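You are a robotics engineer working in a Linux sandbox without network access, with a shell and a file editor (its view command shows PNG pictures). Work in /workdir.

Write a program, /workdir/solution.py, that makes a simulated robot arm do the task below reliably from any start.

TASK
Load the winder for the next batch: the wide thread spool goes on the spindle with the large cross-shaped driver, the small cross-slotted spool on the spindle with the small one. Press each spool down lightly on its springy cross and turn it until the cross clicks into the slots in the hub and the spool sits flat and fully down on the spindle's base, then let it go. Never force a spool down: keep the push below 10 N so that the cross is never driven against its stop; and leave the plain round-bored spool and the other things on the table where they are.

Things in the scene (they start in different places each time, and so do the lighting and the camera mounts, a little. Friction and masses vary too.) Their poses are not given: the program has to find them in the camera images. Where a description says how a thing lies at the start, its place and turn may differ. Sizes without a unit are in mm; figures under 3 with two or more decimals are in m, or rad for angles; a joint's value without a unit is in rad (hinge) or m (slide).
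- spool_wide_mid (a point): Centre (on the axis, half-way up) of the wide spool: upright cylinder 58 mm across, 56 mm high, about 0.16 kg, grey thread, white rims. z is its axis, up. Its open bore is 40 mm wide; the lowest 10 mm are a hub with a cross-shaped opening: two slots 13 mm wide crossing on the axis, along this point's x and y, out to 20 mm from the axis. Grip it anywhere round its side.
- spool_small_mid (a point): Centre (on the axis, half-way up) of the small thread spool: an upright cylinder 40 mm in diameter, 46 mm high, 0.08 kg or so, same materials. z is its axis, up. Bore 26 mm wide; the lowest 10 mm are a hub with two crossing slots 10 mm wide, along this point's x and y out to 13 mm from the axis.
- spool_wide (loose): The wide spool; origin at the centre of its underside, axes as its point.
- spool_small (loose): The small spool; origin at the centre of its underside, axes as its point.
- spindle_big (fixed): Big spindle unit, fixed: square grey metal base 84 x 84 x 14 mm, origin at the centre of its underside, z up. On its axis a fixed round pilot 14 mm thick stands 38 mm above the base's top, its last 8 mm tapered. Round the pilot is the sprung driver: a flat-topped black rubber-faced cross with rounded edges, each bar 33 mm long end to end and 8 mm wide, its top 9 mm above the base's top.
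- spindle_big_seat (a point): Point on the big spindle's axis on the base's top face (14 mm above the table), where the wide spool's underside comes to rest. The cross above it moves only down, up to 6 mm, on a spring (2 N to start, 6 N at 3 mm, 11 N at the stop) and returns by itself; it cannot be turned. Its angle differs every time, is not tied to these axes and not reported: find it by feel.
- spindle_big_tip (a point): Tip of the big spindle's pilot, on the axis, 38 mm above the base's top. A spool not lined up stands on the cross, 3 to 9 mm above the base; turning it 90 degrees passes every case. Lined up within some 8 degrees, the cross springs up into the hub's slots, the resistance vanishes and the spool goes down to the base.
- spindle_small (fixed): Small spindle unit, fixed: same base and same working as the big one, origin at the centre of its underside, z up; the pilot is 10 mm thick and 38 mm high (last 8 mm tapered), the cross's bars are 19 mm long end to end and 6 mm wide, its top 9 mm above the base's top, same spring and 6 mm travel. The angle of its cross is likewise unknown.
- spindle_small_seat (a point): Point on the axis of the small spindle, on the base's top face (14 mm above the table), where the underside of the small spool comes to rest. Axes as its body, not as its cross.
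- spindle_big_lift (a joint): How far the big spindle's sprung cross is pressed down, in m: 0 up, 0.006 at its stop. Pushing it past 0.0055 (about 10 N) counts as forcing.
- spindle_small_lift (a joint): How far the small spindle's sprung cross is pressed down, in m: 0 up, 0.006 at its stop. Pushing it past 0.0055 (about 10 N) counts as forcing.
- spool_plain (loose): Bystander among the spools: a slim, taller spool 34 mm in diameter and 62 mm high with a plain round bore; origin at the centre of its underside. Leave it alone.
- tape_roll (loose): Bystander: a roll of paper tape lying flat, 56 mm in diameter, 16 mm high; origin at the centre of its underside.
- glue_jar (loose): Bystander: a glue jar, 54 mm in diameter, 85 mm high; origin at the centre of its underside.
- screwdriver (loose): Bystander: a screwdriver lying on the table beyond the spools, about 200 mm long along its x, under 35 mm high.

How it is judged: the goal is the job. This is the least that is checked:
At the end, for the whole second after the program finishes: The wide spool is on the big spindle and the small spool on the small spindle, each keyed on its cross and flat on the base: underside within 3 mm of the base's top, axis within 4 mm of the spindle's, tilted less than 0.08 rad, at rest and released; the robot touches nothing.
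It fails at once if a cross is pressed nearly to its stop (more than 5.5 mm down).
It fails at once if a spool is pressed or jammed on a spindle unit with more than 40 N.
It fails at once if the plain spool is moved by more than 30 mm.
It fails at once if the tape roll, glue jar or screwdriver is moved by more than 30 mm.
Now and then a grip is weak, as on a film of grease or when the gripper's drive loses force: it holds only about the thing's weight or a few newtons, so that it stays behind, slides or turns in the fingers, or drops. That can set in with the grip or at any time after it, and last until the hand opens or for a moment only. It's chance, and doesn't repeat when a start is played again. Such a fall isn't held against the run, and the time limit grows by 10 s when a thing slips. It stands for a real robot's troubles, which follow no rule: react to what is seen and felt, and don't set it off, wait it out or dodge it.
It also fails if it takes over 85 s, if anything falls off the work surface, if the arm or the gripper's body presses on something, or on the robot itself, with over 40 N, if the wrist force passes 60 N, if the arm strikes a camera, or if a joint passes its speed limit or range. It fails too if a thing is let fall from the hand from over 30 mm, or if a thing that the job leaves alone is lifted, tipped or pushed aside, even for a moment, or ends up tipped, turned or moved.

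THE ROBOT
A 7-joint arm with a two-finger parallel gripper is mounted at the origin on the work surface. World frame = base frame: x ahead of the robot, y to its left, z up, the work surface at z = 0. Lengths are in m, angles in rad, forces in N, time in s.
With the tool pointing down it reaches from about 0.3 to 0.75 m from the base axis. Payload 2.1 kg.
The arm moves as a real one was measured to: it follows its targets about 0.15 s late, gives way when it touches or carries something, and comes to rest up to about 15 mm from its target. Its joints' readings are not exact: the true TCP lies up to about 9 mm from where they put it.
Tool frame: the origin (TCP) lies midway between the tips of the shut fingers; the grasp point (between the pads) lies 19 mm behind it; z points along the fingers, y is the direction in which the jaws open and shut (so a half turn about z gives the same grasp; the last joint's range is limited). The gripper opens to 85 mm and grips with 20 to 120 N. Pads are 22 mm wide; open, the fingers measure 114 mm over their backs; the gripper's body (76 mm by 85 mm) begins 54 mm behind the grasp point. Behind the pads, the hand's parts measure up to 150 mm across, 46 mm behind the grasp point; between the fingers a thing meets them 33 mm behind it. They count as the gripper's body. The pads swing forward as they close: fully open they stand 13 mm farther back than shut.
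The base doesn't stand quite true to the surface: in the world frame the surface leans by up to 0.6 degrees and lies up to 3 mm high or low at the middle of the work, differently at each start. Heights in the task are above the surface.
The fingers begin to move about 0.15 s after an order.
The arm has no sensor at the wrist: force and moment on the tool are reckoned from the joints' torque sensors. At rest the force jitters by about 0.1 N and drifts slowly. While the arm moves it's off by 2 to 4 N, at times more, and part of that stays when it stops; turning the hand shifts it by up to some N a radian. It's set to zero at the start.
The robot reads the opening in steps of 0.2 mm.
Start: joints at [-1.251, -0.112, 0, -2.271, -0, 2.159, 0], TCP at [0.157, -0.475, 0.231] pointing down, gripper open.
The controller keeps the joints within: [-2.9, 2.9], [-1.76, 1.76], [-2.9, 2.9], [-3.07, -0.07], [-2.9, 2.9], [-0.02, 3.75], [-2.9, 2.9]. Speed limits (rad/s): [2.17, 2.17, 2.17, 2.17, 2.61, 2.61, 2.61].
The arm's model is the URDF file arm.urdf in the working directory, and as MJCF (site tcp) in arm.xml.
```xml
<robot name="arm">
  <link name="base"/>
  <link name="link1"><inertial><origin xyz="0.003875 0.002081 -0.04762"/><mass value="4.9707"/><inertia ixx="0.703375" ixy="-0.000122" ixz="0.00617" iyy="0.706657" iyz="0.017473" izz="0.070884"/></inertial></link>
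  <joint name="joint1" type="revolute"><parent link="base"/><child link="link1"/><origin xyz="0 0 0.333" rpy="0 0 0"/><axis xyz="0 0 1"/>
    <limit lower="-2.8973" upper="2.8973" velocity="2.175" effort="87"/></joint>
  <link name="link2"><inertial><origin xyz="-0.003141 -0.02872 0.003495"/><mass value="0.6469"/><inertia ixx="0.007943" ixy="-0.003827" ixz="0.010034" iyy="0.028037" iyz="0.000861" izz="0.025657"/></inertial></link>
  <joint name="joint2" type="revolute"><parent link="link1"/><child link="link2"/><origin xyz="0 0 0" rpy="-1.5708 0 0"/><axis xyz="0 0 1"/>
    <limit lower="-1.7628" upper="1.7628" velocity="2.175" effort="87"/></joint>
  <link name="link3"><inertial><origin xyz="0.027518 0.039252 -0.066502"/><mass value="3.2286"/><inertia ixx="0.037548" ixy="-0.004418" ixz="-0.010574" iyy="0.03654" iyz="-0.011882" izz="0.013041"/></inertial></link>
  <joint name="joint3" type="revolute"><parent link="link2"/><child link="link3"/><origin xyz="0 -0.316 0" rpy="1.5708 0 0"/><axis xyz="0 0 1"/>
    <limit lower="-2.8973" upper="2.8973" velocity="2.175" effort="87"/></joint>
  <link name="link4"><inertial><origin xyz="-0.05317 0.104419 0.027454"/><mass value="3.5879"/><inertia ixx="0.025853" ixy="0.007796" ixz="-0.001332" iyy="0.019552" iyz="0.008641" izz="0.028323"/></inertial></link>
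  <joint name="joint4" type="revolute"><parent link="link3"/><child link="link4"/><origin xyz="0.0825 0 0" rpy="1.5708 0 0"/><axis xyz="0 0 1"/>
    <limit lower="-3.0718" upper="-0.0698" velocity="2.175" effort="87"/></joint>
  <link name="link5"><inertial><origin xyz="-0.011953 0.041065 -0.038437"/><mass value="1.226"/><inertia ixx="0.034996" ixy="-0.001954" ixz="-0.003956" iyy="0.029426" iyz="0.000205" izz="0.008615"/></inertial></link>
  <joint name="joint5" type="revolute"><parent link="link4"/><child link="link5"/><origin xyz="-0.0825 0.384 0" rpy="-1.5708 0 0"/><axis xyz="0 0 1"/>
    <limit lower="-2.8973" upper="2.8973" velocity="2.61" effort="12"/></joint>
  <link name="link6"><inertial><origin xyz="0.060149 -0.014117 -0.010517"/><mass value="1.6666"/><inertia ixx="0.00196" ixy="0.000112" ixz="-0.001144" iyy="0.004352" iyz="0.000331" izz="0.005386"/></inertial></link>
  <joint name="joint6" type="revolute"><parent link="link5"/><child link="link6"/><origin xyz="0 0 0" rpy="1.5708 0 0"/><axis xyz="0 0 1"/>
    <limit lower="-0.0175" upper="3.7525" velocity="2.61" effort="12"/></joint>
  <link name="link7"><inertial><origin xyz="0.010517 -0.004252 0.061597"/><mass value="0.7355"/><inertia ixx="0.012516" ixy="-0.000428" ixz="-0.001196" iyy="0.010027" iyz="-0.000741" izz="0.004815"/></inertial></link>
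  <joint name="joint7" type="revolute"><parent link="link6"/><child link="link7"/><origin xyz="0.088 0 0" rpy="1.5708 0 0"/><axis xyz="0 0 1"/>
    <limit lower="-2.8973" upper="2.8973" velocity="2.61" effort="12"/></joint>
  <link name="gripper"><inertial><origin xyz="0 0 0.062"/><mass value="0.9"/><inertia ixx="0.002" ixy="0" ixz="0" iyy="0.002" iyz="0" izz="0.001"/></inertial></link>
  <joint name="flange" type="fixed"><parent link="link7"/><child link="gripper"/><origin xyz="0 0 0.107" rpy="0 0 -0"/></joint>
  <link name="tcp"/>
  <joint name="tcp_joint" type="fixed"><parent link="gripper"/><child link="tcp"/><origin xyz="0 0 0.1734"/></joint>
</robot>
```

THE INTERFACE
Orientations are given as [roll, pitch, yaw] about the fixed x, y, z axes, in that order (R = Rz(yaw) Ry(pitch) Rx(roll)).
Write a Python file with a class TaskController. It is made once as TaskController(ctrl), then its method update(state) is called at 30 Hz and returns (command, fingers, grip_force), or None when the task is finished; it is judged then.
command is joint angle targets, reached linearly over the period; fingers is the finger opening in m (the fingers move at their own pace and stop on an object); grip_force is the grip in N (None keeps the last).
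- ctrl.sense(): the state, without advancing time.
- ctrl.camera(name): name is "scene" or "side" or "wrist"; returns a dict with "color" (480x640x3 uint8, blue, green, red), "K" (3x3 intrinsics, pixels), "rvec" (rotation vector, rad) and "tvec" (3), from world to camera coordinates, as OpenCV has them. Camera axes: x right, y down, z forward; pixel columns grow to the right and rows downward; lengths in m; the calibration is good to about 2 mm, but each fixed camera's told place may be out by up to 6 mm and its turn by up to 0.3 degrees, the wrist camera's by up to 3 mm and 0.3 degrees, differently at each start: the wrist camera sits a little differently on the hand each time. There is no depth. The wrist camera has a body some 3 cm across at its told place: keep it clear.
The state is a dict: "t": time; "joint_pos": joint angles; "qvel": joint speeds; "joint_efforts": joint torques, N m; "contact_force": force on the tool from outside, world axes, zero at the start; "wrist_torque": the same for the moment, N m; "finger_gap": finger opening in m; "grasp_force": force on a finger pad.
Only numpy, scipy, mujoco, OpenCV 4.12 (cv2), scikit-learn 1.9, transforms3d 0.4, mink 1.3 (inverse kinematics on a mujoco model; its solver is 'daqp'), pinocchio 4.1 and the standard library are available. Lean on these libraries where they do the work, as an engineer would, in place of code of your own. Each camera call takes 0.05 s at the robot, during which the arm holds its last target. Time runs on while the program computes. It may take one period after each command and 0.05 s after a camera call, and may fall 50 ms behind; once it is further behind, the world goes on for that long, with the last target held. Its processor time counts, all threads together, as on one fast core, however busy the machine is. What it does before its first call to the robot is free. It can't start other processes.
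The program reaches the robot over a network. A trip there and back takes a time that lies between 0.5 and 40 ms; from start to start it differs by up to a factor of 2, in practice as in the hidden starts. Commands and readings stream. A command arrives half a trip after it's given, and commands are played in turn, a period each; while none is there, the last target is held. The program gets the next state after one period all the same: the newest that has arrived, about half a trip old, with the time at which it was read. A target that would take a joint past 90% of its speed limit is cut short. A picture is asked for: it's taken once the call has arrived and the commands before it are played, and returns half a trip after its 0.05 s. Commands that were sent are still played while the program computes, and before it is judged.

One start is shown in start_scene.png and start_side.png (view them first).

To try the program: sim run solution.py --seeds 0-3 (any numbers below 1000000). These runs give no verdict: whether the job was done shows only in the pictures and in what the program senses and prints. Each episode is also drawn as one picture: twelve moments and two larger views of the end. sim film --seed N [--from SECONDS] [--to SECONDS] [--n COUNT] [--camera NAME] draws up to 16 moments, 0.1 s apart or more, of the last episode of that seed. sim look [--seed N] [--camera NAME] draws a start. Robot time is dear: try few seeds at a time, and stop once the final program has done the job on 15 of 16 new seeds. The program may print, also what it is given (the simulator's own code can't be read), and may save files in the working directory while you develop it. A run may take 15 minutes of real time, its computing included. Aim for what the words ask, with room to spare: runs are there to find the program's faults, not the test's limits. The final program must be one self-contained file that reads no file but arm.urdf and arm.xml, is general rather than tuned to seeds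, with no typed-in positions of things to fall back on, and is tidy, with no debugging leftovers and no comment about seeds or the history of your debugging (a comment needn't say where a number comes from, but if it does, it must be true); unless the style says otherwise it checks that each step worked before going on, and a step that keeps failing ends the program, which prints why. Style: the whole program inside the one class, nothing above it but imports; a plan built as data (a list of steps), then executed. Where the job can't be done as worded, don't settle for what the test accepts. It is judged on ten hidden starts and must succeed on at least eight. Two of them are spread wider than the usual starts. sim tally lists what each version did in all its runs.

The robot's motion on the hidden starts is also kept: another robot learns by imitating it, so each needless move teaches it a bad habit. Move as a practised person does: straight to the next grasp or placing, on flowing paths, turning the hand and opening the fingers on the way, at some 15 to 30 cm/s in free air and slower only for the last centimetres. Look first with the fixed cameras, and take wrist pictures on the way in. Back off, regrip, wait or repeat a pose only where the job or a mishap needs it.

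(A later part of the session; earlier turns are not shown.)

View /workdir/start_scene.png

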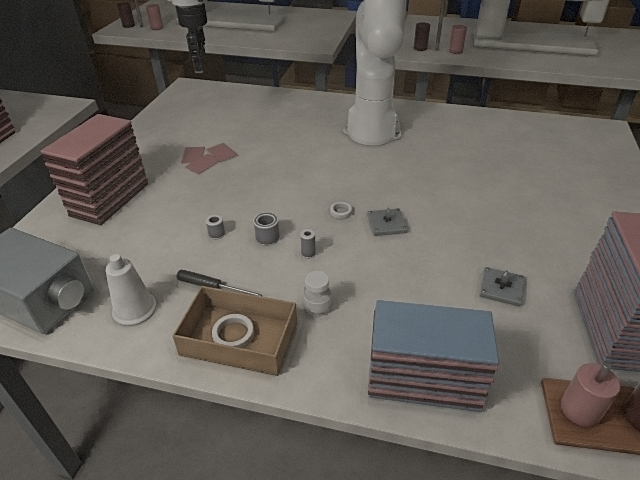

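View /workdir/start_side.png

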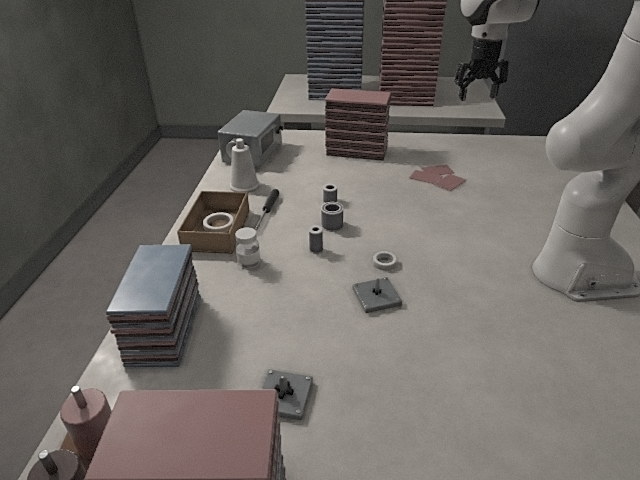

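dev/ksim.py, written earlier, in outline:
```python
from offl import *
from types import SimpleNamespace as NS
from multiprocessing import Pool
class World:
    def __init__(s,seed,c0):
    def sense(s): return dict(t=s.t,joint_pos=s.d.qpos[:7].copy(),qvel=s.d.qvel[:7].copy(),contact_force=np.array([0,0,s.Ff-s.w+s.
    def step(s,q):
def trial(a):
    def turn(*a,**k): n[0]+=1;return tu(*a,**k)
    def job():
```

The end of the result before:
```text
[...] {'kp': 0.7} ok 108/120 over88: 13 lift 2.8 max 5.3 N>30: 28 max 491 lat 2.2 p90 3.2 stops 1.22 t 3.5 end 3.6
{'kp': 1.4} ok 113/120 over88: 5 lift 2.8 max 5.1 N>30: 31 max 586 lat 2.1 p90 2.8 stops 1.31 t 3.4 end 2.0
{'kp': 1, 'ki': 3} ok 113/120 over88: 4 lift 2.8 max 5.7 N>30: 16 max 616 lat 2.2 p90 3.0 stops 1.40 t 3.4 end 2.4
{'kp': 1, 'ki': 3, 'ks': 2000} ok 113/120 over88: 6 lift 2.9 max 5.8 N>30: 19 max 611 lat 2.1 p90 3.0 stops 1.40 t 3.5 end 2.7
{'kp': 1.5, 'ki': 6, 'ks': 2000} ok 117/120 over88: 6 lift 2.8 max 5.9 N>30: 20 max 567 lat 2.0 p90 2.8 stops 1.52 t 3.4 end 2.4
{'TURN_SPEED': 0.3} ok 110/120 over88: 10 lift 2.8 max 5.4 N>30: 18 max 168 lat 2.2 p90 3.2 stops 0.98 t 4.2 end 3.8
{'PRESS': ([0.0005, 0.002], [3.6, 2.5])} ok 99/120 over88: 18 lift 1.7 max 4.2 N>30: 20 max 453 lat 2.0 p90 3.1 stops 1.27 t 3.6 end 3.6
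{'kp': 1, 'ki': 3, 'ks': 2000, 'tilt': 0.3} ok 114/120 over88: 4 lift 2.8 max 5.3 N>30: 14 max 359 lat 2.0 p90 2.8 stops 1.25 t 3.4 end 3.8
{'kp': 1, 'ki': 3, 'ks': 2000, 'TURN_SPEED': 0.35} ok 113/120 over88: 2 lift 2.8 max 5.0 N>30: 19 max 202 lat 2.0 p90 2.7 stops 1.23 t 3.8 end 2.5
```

```bash
cd /workdir/dev; OMP_NUM_THREADS=1 python - <<'E'
from ksim import *
R=batch(dict(kp=1,ki=3,ks=2000,TURN_SPEED=.4),120,True)
pan=[];T_=np.linspace(0,6,500)
for r in sorted(R,key=lambda r:-r['N'])[:4]+sorted(R,key=lambda r:-r['lat'])[2:5]+R[:2]:
    L=np.array(r['log']);Y=np.c_[L[:,1:3],L[:,3].clip(0,10),L[:,4].clip(-2,10),L[:,5],(L[:,6]-L[0,6])*5];pan.append(('%d N%.0f x y h F lift yaw'%(r['seed'],r['N']),np.array([np.interp(T_,L[:,0],y) for y in Y.T]).T))
plot(T_,pan,'pics/a.png',H=210)
E
```

View /workdir/pics/a.png

```text
{'kp': 1, 'ki': 3, 'ks': 2000, 'TURN_SPEED': 0.4} ok 114/120 over88: 3 lift 2.8 max 5.0 N>30: 14 max 294 lat 1.9 p90 2.8 stops 1.27 t 3.6 end 2.3
{'seed': 8, 'ok': True, 'why': '', 'deg': 56.0, 'lift': 4.8, 'N': 37.3, 'lat': 2.9, 'n': 2, 't': 4.8, 'end': 2.0}
{'seed': 14, 'ok': True, 'why': '', 'deg': 87.3, 'lift': 4.4, 'N': 23.6, 'lat': 3.1, 'n': 3, 't': 6.0, 'end': 2.1}
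{'seed': 15, 'ok': np.False_, 'why': '', 'deg': 70.7, 'lift': 2.3, 'N': 251.5, 'lat': 2.2, 'n': 2, 't': 4.8, 'end': 0.0}
{'seed': 25, 'ok': True, 'why': '', 'deg': 72.8, 'lift': 4.8, 'N': 12.8, 'lat': 1.7, 'n': 3, 't': 5.4, 'end': 0.8}
{'seed': 29, 'ok': np.False_, 'why': 'no click in more than a quarter turn', 'deg': 136.3, 'lift': 4.2, 'N': 294.0, 'lat': 2.1, 'n': 4, 't': 7.8, 'end': 2.3}
{'seed': 31, 'ok': np.False_, 'why': '', 'deg': 45.4, 'lift': 2.6, 'N': 5.8, 'lat': 2.2, 'n': 2, 't': 3.9, 'end': 1.2}
{'seed': 32, 'ok': True, 'why': '', 'deg': 69.7, 'lift': 4.3, 'N': 45.0, 'lat': 3.2, 'n': 2, 't': 5.4, 'end': 1.4}
{'seed': 40, 'ok': True, 'why': '', 'deg': 56.0, 'lift': 4.2, 'N': 30.1, 'lat': 2.8, 'n': 2, 't': 4.9, 'end': 0.6}
{'seed': 41, 'ok': np.False_, 'why': '', 'deg': 69.5, 'lift': 2.5, 'N': 10.3, 'lat': 1.6, 'n': 2, 't': 4.9, 'end': 1.3}
{'seed': 46, 'ok': True, 'why': '', 'deg': 75.8, 'lift': 4.8, 'N': 54.8, 'lat': 3.0, 'n': 2, 't': 5.4, 'end': 1.0}
{'seed': 51, 'ok': True, 'why': '', 'deg': 69.7, 'lift': 5.0, 'N': 31.8, 'lat': 2.5, 'n': 2, 't': 5.5, 'end': 0.2}
{'seed': 63, 'ok': True, 'why': '', 'deg': 46.3, 'lift': 3.2, 'N': 33.8, 'lat': 1.9, 'n': 1, 't': 4.0, 'end': 1.4}
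{'seed': 68, 'ok': np.False_, 'why': 'it clicks but does not go down', 'deg': 59.4, 'lift': 2.0, 'N': 238.2, 'lat': 1.2, 'n': 6, 't': 3.8, 'end': 0.3}
{'seed': 80, 'ok': True, 'why': '', 'deg': 91.2, 'lift': 3.7, 'N': 27.3, 'lat': 3.0, 'n': 3, 't': 6.2, 'end': 1.4}
{'seed': 87, 'ok': True, 'why': '', 'deg': 69.0, 'lift': 4.8, 'N': 18.9, 'lat': 2.7, 'n': 3, 't': 5.4, 'end': 0.9}
{'seed': 99, 'ok': np.False_, 'why': '', 'deg': 91.0, 'lift': 3.6, 'N': 179.8, 'lat': 1.5, 'n': 4, 't': 6.0, 'end': 0.7}
{'seed': 106, 'ok': True, 'why': '', 'deg': 28.7, 'lift': 2.9, 'N': 44.1, 'lat': 3.5, 'n': 1, 't': 3.2, 'end': 2.2}
{'seed': 109, 'ok': True, 'why': '', 'deg': 83.8, 'lift': 4.3, 'N': 82.9, 'lat': 2.4, 'n': 2, 't': 5.6, 'end': 1.5}
{'seed': 115, 'ok': True, 'why': '', 'deg': 51.4, 'lift': 4.6, 'N': 38.6, 'lat': 1.9, 'n': 3, 't': 4.3, 'end': 1.5}
{'seed': 116, 'ok': True, 'why': '', 'deg': 75.1, 'lift': 2.8, 'N': 36.1, 'lat': 3.0, 'n': 2, 't': 5.6, 'end': 2.1}
```

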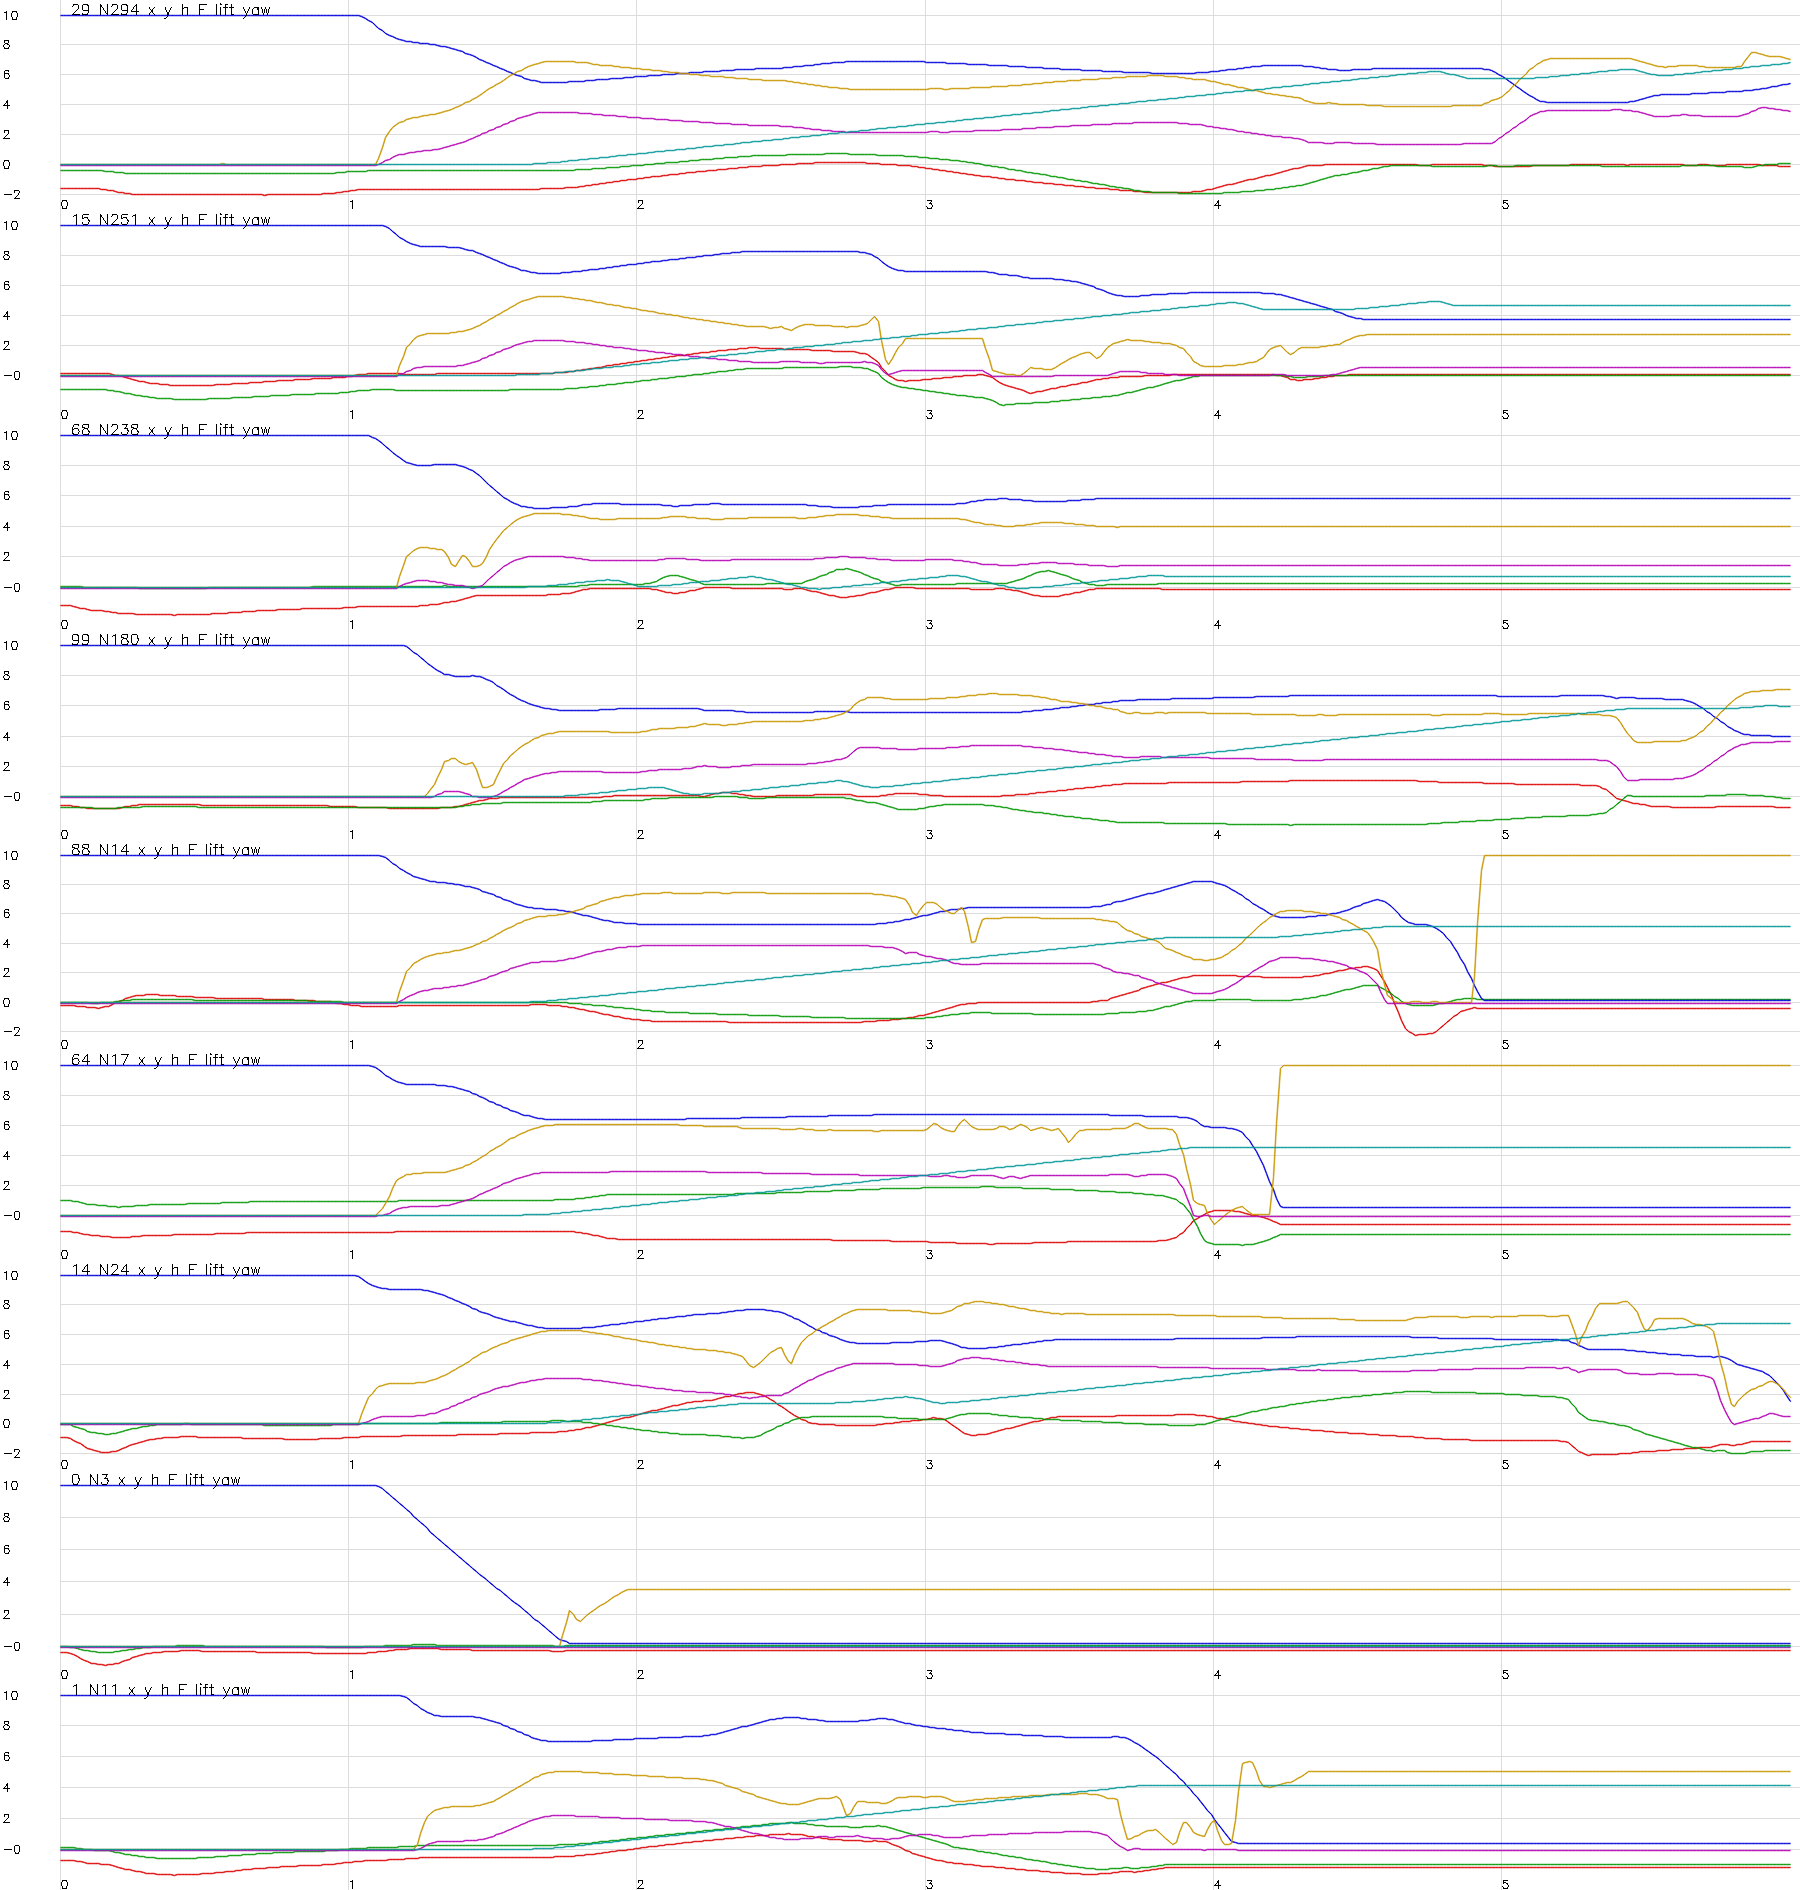

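```bash
cd /workdir && cat -n solution.py | sed -n 1,380p
```

```bash
cd /workdir && cat -n solution.py | sed -n 381,800p
```

```bash
cd /workdir && cat dev/ksim.py dev/go.py dev/tail.py dev/ed.py dev/summ.py dev/show.py dev/ih.py; ls data; sim tally
```

```text
     1	from collections import deque
     2	from types import SimpleNamespace
     3	
     4	import cv2
     5	import mink
     6	import mujoco
     7	import numpy as np
     8	from scipy.optimize import least_squares
     9	from scipy.spatial.transform import Rotation
    10	
    11	
    12	class TaskController:
    13	    """Loads two thread spools on their spindles, keying each on its cross by feel.
    14	
    15	    The fixed cameras find everything roughly; the wrist camera refines what the hand
    16	    is about to meet. The job is a list of steps, each a generator that yields once per
    17	    period. Steps move the reference: the place of a working point (the underside of the
    18	    spool in hand, or about to be), the hand's yaw, and that point's place in the tool frame.
    19	    """
    20	
    21	    class StepFailed(Exception):
    22	        """A step's check did not pass."""
    23	
    24	    class Missed(StepFailed):
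    25	        """The spool is firmly held but did not get onto the pilot."""
    26	
    27	    DT = 1 / 30
    28	    XY, Z, YAW, OFFSET = slice(0, 2), 2, 3, slice(4, 7)
    29	    MAX_FAILURES = 4
    30	
    31	    # Edges of a spool: (radius, height, brightening outwards?, from, to), where from and
    32	    # to bound the cosine of the angle between the outward normal and the way to the camera.
    33	    # Close rings can be made out only when the spool is between the fingers.
    34	    SPOOLS = {
    35	        "wide": dict(spindle="big", weight=1.6, grip_depth=0.036, opening=0.085,
    36	                     rings=[(0.0195, 0.056, 1, 0.2, 1), (0.0220, 0.056, -1, -1, 1), (0.0270, 0.056, 1, -1, 1),
    37	                            (0.0291, 0.053, -1, 0.5, 1), (0.0285, 0.002, 1, 0.6, 1)],
    38	                     close_rings=[(0.0194, 0.0525, 1, -1, -0.4)]),
    39	        "small": dict(spindle="small", weight=0.8, grip_depth=0.030, opening=0.064,
    40	                      rings=[(0.0124, 0.046, 1, 0.0, 1), (0.0201, 0.046, -1, -0.6, 0.1),
    41	                             (0.0201, 0.043, -1, 0.45, 1), (0.0193, 0.002, 1, 0.6, 1)],
    42	                      close_rings=[(0.0124, 0.0433, 1, -1, -0.4)]),
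    43	    }
    44	    # Round tops as the fixed cameras see them: radius, height, (edge radius, weight) pairs.
    45	    ROUND = {
    46	        "wide": (0.029, 0.056, [(0.016, 0.5), (0.018, 0.5)]),
    47	        "small": (0.020, 0.046, [(0.011, 0.7), (0.021, -0.3)]),
    48	        "plain": (0.017, 0.062, [(0.007, 0.7), (0.017, -0.3)]),
    49	        "tape": (0.028, 0.016, [(0.019, 0.5), (0.028, -0.5)]),
    50	        "jar": (0.027, 0.085, [(0.0235, -1.0)]),
    51	    }
    52	    BASE_HALF, BASE_TOP, PILOT, CROSS = 0.042, 0.014, 0.038, 0.009
    53	    CELL, MAP_CORNER, MAP_SHAPE = 0.002, np.array([0.2, -0.56]), (310, 570)
    54	
    55	    # The arm's impedance (per joint, and at the flange) and joint friction, fitted to logged runs.
    56	    JOINT_K = np.array([40, 30, 50, 25, 35, 25, 10])
    57	    JOINT_D = np.array([5.8, 6.3, 5.5, 5.9, 3.0, 2.2, 1.2])
    58	    FLANGE_K = np.repeat([750, 15], 3)
    59	    FLANGE_D = np.repeat([37, 2], 3)
    60	    FRICTION = np.array([0.95, 1.05, 0.8, 0.7, 0.8, 0.83, 0.37])
    61	    FRICTION_PER_LOAD = np.array([0, 0.017, 0, 0, 0, 0, 0])
    62	    ks, ki, kp = 700, 0, 0
    63	    LAG, SAG = 0.112, 1.5
    64	
    65	    SPEED, RAMP, YAW_SPEED, TURN_SPEED = 0.27, 0.5, 1.2, 0.5
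    66	    GRIP, SEATED = 40.0, 0.0035
    67	    PRESS = ([0.001, 0.0033], [5.8, 3.0])  # depths of the cross, and the force that ends a press there
    68	
    69	    def __init__(self, ctrl):
    70	        cv2.setNumThreads(1)
    71	        self.model = mujoco.MjModel.from_xml_path("arm.xml")
    72	        self.model.opt.gravity[:] = 0
    73	        self.data = mujoco.MjData(self.model)
    74	        self.config = mink.Configuration(self.model)
    75	        self.reach_task = mink.FrameTask("tcp", "site", 1.0, 1.0)
    76	        self.elbow_task = mink.PostureTask(self.model, cost=[0, 0, 0.05, 0, 0, 0, 0])
    77	        self.elbow_task.set_target(np.zeros(7))
    78	        self.limits = [mink.ConfigurationLimit(self.model)]
    79	
    80	        self.ctrl = ctrl
    81	        self.read(ctrl.sense())
    82	        self.config.update(self.state["joint_pos"])
    83	        self.ref = np.r_[self.tcp, np.arctan2(self.axes[1, 0], self.axes[0, 0]), 0, 0, 0]
    84	        self.queue = np.zeros((300, 7))
    85	        self.history = deque([(self.state["t"], self.config.q.copy())], maxlen=12)
    86	        self.joint_speed, self.slide, self.trim = np.zeros((3, 7))
    87	        self.opening, self.load, self.twist_lag, self.pressing = 0.085, 0.0, 0.0, False
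    88	        self.things, self.spindles = {}, {}
    89	        self.mount = None
    90	        self.job = self.run()
    91	
    92	    def update(self, state):
    93	        self.read(state)
    94	        try:
    95	            next(self.job)
    96	        except StopIteration:
    97	            return None
    98	        return self.servo(), self.opening, self.GRIP
    99	
   100	    # ------------------------------------------------------------------ the plan
   101	
   102	    def make_plan(self):
   103	        """Five steps per spool, the spools in the order that makes the shorter route."""
   104	        def route(order):
   105	            stops = [self.tcp] + [pos for spool in order for pos in (spool.pos, spool.spindle.pos)]
   106	            return np.linalg.norm(np.diff(stops, axis=0), axis=1).sum()
   107	
   108	        spools = [self.things[name] for name in self.SPOOLS]
   109	        return [(step, spool) for spool in min(spools, spools[::-1], key=route)
   110	                for step in (self.pick, self.carry, self.thread, self.key, self.release)]
   111	
   112	    def run(self):
   113	        """Executes the plan, going back to an earlier step for that spool when one fails."""
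   114	        try:
   115	            self.calibrate_mount()
   116	            self.survey()
   117	            plan, index = self.make_plan(), 0
   118	            while index < len(plan):
   119	                step, spool = plan[index]
   120	                try:
   121	                    yield from step(spool)
   122	                    index += 1
   123	                except self.StepFailed as failure:
   124	                    print(f"{step.__name__}, {spool.name} spool: {failure}")
   125	                    self.brake()
   126	                    spool.failures += 1
   127	                    if isinstance(failure, self.Missed) and spool.failures < self.MAX_FAILURES:
   128	                        index = plan.index((self.carry, spool))
   129	                        continue
   130	                    yield from self.put_down(spool)
   131	                    self.check(spool.failures < self.MAX_FAILURES, f"the {spool.name} spool keeps failing")
   132	                    yield from self.find_again(spool)
   133	                    index = plan.index((self.pick, spool))
   134	            print("Both spools are keyed and seated.")
   135	        except self.StepFailed as failure:
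   136	            print(f"Stopped: {failure}")
   137	        yield from self.finish_moves()
   138	
   139	    # ------------------------------------------------------------------ the steps
   140	
   141	    def pick(self, spool):
   142	        """Goes to the spool, corrects by wrist pictures on the way down, and grips it."""
   143	        offset = np.array([0, 0, spool.height - spool.grip_depth])
   144	        self.opening = spool.opening
   145	        near = spool.sighted and np.linalg.norm(self.goal()[:2] - spool.pos[:2]) < 0.01
   146	        if near and self.clearance(spool, spool.pos, self.goal()[3:4])[0] > 0.005:
   147	            if self.is_on(spool, spool.spindle):
   148	                self.steer(self.YAW, self.turn_start(spool.spindle), speed=self.YAW_SPEED, ramp=0.3)
   149	            self.steer(self.OFFSET, offset, ramp=0.3)
   150	        else:
   151	            height = self.clear_height(spool, spool.pos, spool.pos[2] + spool.height) + 0.025 - offset[2]
   152	            self.travel(spool.pos, height, self.grasp_yaw(spool), offset)
   153	            yield from self.until(lambda: self.remaining() < 0.03 and abs(self.goal()[3] - self.ref[3]) < 0.2)
   154	            if not self.sight_spool(spool, 0.035):
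   155	                yield from self.finish_moves()
   156	                self.check(self.sight_spool(spool, 0.05), "it is not under the wrist camera")
   157	            self.steer(self.XY, spool.pos[:2], ramp=0.4)
   158	            self.steer(self.Z, spool.pos[2], speed=0.12, ramp=0.45)
   159	            yield from self.until(lambda: self.ref[2] - spool.pos[2] < spool.grip_depth + 0.018)
   160	            self.check(self.sight_spool(spool, 0.006), "lost sight of it")
   161	        self.steer(self.XY, spool.pos[:2], ramp=0.3)
   162	        self.steer(self.Z, spool.pos[2], speed=0.1, ramp=0.3)
   163	
   164	        def arriving():
   165	            self.check(self.state["contact_force"][2] < 8, "a finger came down on something")
   166	            miss = np.abs(self.point() - spool.pos)
   167	            return miss[:2].max() < 0.003 and miss[2] < 0.012 and not self.queue[3:].any()
   168	
   169	        self.check((yield from self.until(arriving, 3.0)), "the hand did not get round it")
   170	        self.opening = 0.0
   171	        self.check((yield from self.until(lambda: self.grips(spool), 1.2)), "no firm grip")
   172	        spool.held, spool.offset = True, self.axes.T @ (spool.pos - self.tcp)
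   173	        self.load = spool.weight
   174	        if not self.is_on(spool, spool.spindle):
   175	            spool.stood, spool.floor = spool.pos, spool.pos[2]
   176	
   177	    def carry(self, spool):
   178	        """Brings the spool over its spindle's pilot, watching that it stays in the hand."""
   179	        spindle = spool.spindle
   180	        if self.is_on(spool, spindle):
   181	            yield from self.align(spool)
   182	            return
   183	        spindle.sighted, start = False, self.point()[2]
   184	        self.travel(spindle.pos, self.clear_height(spool, spindle.pos), self.turn_start(spindle), spool.offset)
   185	        yield from self.until(lambda: self.point()[2] > min(start + 0.008, self.goal()[2] - 0.01), held=spool)
   186	        self.check_hold(spool, self.shoot("wrist"))
   187	        yield from self.until(lambda: self.remaining() < 0.06, held=spool)
   188	        if (yield from self.align(spool)):
   189	            self.steer(self.Z, spindle.pos[2] + self.PILOT + 0.005, speed=0.06, ramp=0.6, delay=0.1)
   190	        yield from self.until(lambda: self.remaining() < 0.003, held=spool)
   191	        if not (yield from self.align(spool)):
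   192	            raise self.Missed("the spindle is not in sight")
   193	
   194	    def thread(self, spool):
   195	        """Lowers the spool over the pilot to just above the cross, and zeroes the felt force."""
   196	        spindle = spool.spindle
   197	        speed, self.queue[:, self.Z] = -self.queue[0, self.Z] / self.DT, 0
   198	        forces = deque([self.state["contact_force"][2]] * 2, maxlen=15)
   199	        looked, deadline = self.height(spool) < self.PILOT / 2, self.state["t"] + 5
   200	        while self.height(spool) > self.CROSS + 0.0045:
   201	            self.check_grip(spool)
   202	            forces.append(self.state["contact_force"][2])
   203	            if min(forces[-1], forces[-2]) > 5 or self.state["t"] > deadline:
   204	                self.check_hold(spool, self.shoot("wrist"))
   205	                raise self.Missed("it does not go over the pilot")
   206	            if not looked and self.height(spool) < self.PILOT - 0.006:
   207	                looked = True
   208	                yield from self.align(spool)
   209	            level = self.ref[2] - spindle.pos[2]
   210	            wanted = np.interp(level, [0.018, 0.030], [0.014, 0.04])
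   211	            off_centre = np.linalg.norm(self.point()[:2] - spindle.pos[:2]) > 0.002
   212	            if off_centre and self.PILOT < level < self.PILOT + 0.008:
   213	                wanted = 0.0
   214	            speed += np.clip(wanted - speed, -0.008, 0.006)
   215	            self.ref[2] -= speed * self.DT
   216	            yield
   217	        spool.free_force = np.median(forces) if len(forces) > 6 else -spool.weight
   218	
   219	    def key(self, spool):
   220	        """Presses the spool lightly on the cross and turns it until the cross lets it down."""
   221	        self.pressing, last_yaw = True, self.ref[3] + 2.0
   222	        yield from self.press(spool)
   223	        seated = max(self.SEATED, self.height(spool) - 0.0055)
   224	        for _ in range(6):
   225	            if self.height(spool) < seated:
   226	                self.check_hold(spool, self.shoot("wrist"))
   227	                return
   228	            yield from self.turn(spool, last_yaw)
   229	            yield from self.press(spool)
   230	        raise self.StepFailed("it clicks but does not go down")
   231	
   232	    def press(self, spool):
   233	        """Goes down until the spool bears on the cross or the base.
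   234	
   235	        Force and height are each a little uncertain, so both have a say: the deeper the
   236	        cross would be by the height, the less force it takes to stop.
   237	        """
   238	        force, deadline = 0.0, self.state["t"] + 3
   239	        while True:
   240	            self.check_grip(spool)
   241	            self.check(self.state["t"] < deadline and self.height(spool) > -0.005, "it meets no firm support")
   242	            force += 0.4 * (self.state["contact_force"][2] - spool.free_force - force)
   243	            enough = np.interp(self.CROSS - self.height(spool), *self.PRESS)
   244	            if force > enough:
   245	                return
   246	            self.ref[2] -= self.DT * np.interp(enough - force, [0, 2], [0.007, 0.015])
   247	            yield
   248	
   249	    def turn(self, spool, last_yaw):
   250	        """Turns the spool on the cross until the push vanishes, it sinks, or it resists the turn.
   251	
   252	        The felt force drifts as the hand turns, so only sudden changes count, and the depth
   253	        of the press is kept by position.
   254	        """
   255	        def feel():
   256	            return np.array([self.state["contact_force"][2], -self.twist_lag, self.height(spool)])
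   257	
   258	        recent, usual = feel(), feel()
   259	        lowest, rate = self.height(spool) - 0.0007, 0.0
   260	        usual[0] = min(usual[0], spool.free_force + 4)
   261	        while True:
   262	            self.check_grip(spool)
   263	            self.check(self.ref[3] < last_yaw, "no click in more than a quarter turn")
   264	            recent += 0.6 * (feel() - recent)
   265	            unloaded, blocked, sunk = usual - recent > [1.7, 0.012, 0.0013]
   266	            if unloaded or blocked or sunk or recent[2] < lowest - 0.002:
   267	                break
   268	            usual += 0.1 * (recent - usual)
   269	            rate = min(rate + 0.07, self.TURN_SPEED)
   270	            self.ref[3] += rate * self.DT
   271	            self.ref[2] += self.DT * np.clip(4 * (lowest - recent[2]), 0, 0.006)
   272	            yield
   273	        if blocked:
   274	            self.steer(self.YAW, self.ref[3] - 0.1, cruise=0, ramp=0.15)
   275	        spool.free_force = np.clip(usual[0] - 6, spool.free_force, spool.free_force + 2)
   276	
   277	    def release(self, spool):
   278	        """Lets go and, as the hand rises, checks that the spool sits down on the base."""
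   279	        spindle = spool.spindle
   280	        yield from self.let_go(spool)
   281	        start = self.ref[2]
   282	        self.steer(self.Z, start + spool.grip_depth + 0.03, speed=0.18, ramp=0.35)
   283	        yield from self.until(lambda: self.ref[2] > start + 0.008)
   284	        view = self.shoot("wrist")
   285	        seen = self.sight_spool(spool, 0.006, view) and self.sight_spindle(spool, view)
   286	        self.check(seen, "it is not seen on the spindle")
   287	        miss = spool.pos - spindle.pos
   288	        self.check(np.linalg.norm(miss[:2]) < 0.004 and miss[2] < self.CROSS / 2, "it is not seated")
   289	
   290	    # ------------------------------------------------------------------ recovery
   291	
   292	    def put_down(self, spool):
   293	        """Sets a spool that is still between the fingers down, on its spindle or a free place."""
   294	        spindle = spool.spindle
   295	        threaded = (np.linalg.norm(self.point()[:2] - spindle.pos[:2]) < 0.005
   296	                    and self.height(spool) < self.PILOT - 0.003)
   297	        floor = spindle.pos[2] + self.CROSS if threaded else spool.floor
   298	        drop = self.point()[2] - floor
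   299	
   300	        def lowered():
   301	            return not self.holds(spool) or self.state["contact_force"][2] > 3.5
   302	
   303	        if spool.held and self.holds(spool) and drop > (0.004 if threaded or self.grips(spool) else 0.012):
   304	            if not threaded and drop > spool.grip_depth:
   305	                place = self.free_place(spool)
   306	                way = np.linalg.norm(place - self.goal()[:2])
   307	                self.steer(self.XY, place, ramp=0.3)
   308	                yield from self.until(lambda: way < 0.001 or self.remaining() < 0.015 or not self.holds(spool))
   309	                self.steer(self.Z, floor + 0.02, speed=0.25, ramp=0.3)
   310	                yield from self.until(lambda: self.ref[2] < floor + 0.024 or not self.holds(spool))
   311	            else:
   312	                yield from self.until(lambda: self.queue[0, self.Z] < 1e-4 or not self.holds(spool))
   313	            if self.holds(spool):
   314	                self.pressing = True
   315	                self.steer(self.Z, floor, speed=0.025 if threaded else 0.05, ramp=0.2)
   316	                yield from self.until(lambda: lowered() and self.state["qvel"][1] > -0.02 or not self.queue.any())
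   317	            self.brake()
   318	        yield from self.let_go(spool)
   319	        yield from self.finish_moves()
   320	
   321	    def find_again(self, spool):
   322	        """Finds a spool that was let go or lost: under the wrist camera, else by the fixed ones."""
   323	        yield from self.until(lambda: self.state["finger_gap"] > spool.opening - 0.003, 0.5)
   324	        for _ in range(3):
   325	            if self.sight_again(spool):
   326	                return
   327	            yield from self.until(lambda: False, 0.3)
   328	        self.steer(self.Z, 0.16, speed=0.2, ramp=0.4)
   329	        yield from self.finish_moves()
   330	        if self.sight_again(spool):
   331	            return
   332	        maps = [self.round_score(self.shoot(camera), spool.name) for camera in ("scene", "side")]
   333	        place, score, _ = self.best_place(maps, [(other, radius + 0.015) for other, radius, _ in self.obstacles(spool)])
   334	        self.check(score > 0.55, f"the {spool.name} spool is not standing anywhere in sight")
   335	        spool.pos, spool.sighted = np.r_[place, spool.floor], False
   336	
   337	    def sight_again(self, spool):
   338	        """Looks for the spool below where it was last known, on its spindle or on the table."""
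   339	        view, last, spindle = self.shoot("wrist"), spool.pos, spool.spindle
   340	        guesses = [(np.r_[last[:2], spool.floor], reach) for reach in (0.008, 0.05)]
   341	        if np.linalg.norm(last[:2] - spindle.pos[:2]) < 0.03:
   342	            guesses.insert(0, (spindle.pos + [0, 0, self.CROSS / 2], 0.006))
   343	        for spool.pos, reach in guesses:
   344	            if self.sight_spool(spool, reach, view) and (spool.lean < 0.045 or self.is_on(spool, spindle)):
   345	                return True
   346	        spool.pos = last
   347	        return False
   348	
   349	    # ------------------------------------------------------------------ parts of steps
   350	
   351	    def check(self, passed, reason):
   352	        if not passed:
   353	            raise self.StepFailed(reason)
   354	
   355	    def until(self, condition, timeout=8.0, held=None):
   356	        """Waits for the condition, minding the grip on a held spool; tells if it came about."""
   357	        deadline = self.state["t"] + timeout
   358	        while not condition():
   359	            if self.state["t"] > deadline:
   360	                return False
   361	            if held is not None:
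   362	                self.check_grip(held)
   363	            yield
   364	        return True
   365	
   366	    def finish_moves(self):
   367	        yield from self.until(lambda: not self.queue.any())
   368	
   369	    def holds(self, spool):
   370	        return abs(self.state["finger_gap"] + 0.001 - 2 * spool.radius) < 0.004
   371	
   372	    def grips(self, spool):
   373	        return self.holds(spool) and self.state["grasp_force"] > 0.9 * self.GRIP
   374	
   375	    def check_grip(self, spool):
   376	        self.check(self.holds(spool), "it left the fingers")
   377	        self.check(self.state["grasp_force"] > 0.75 * self.GRIP, "the grip is fading")
   378	
   379	    def height(self, spool):
   380	        """How far the underside of the held spool is above its spindle's base."""
```

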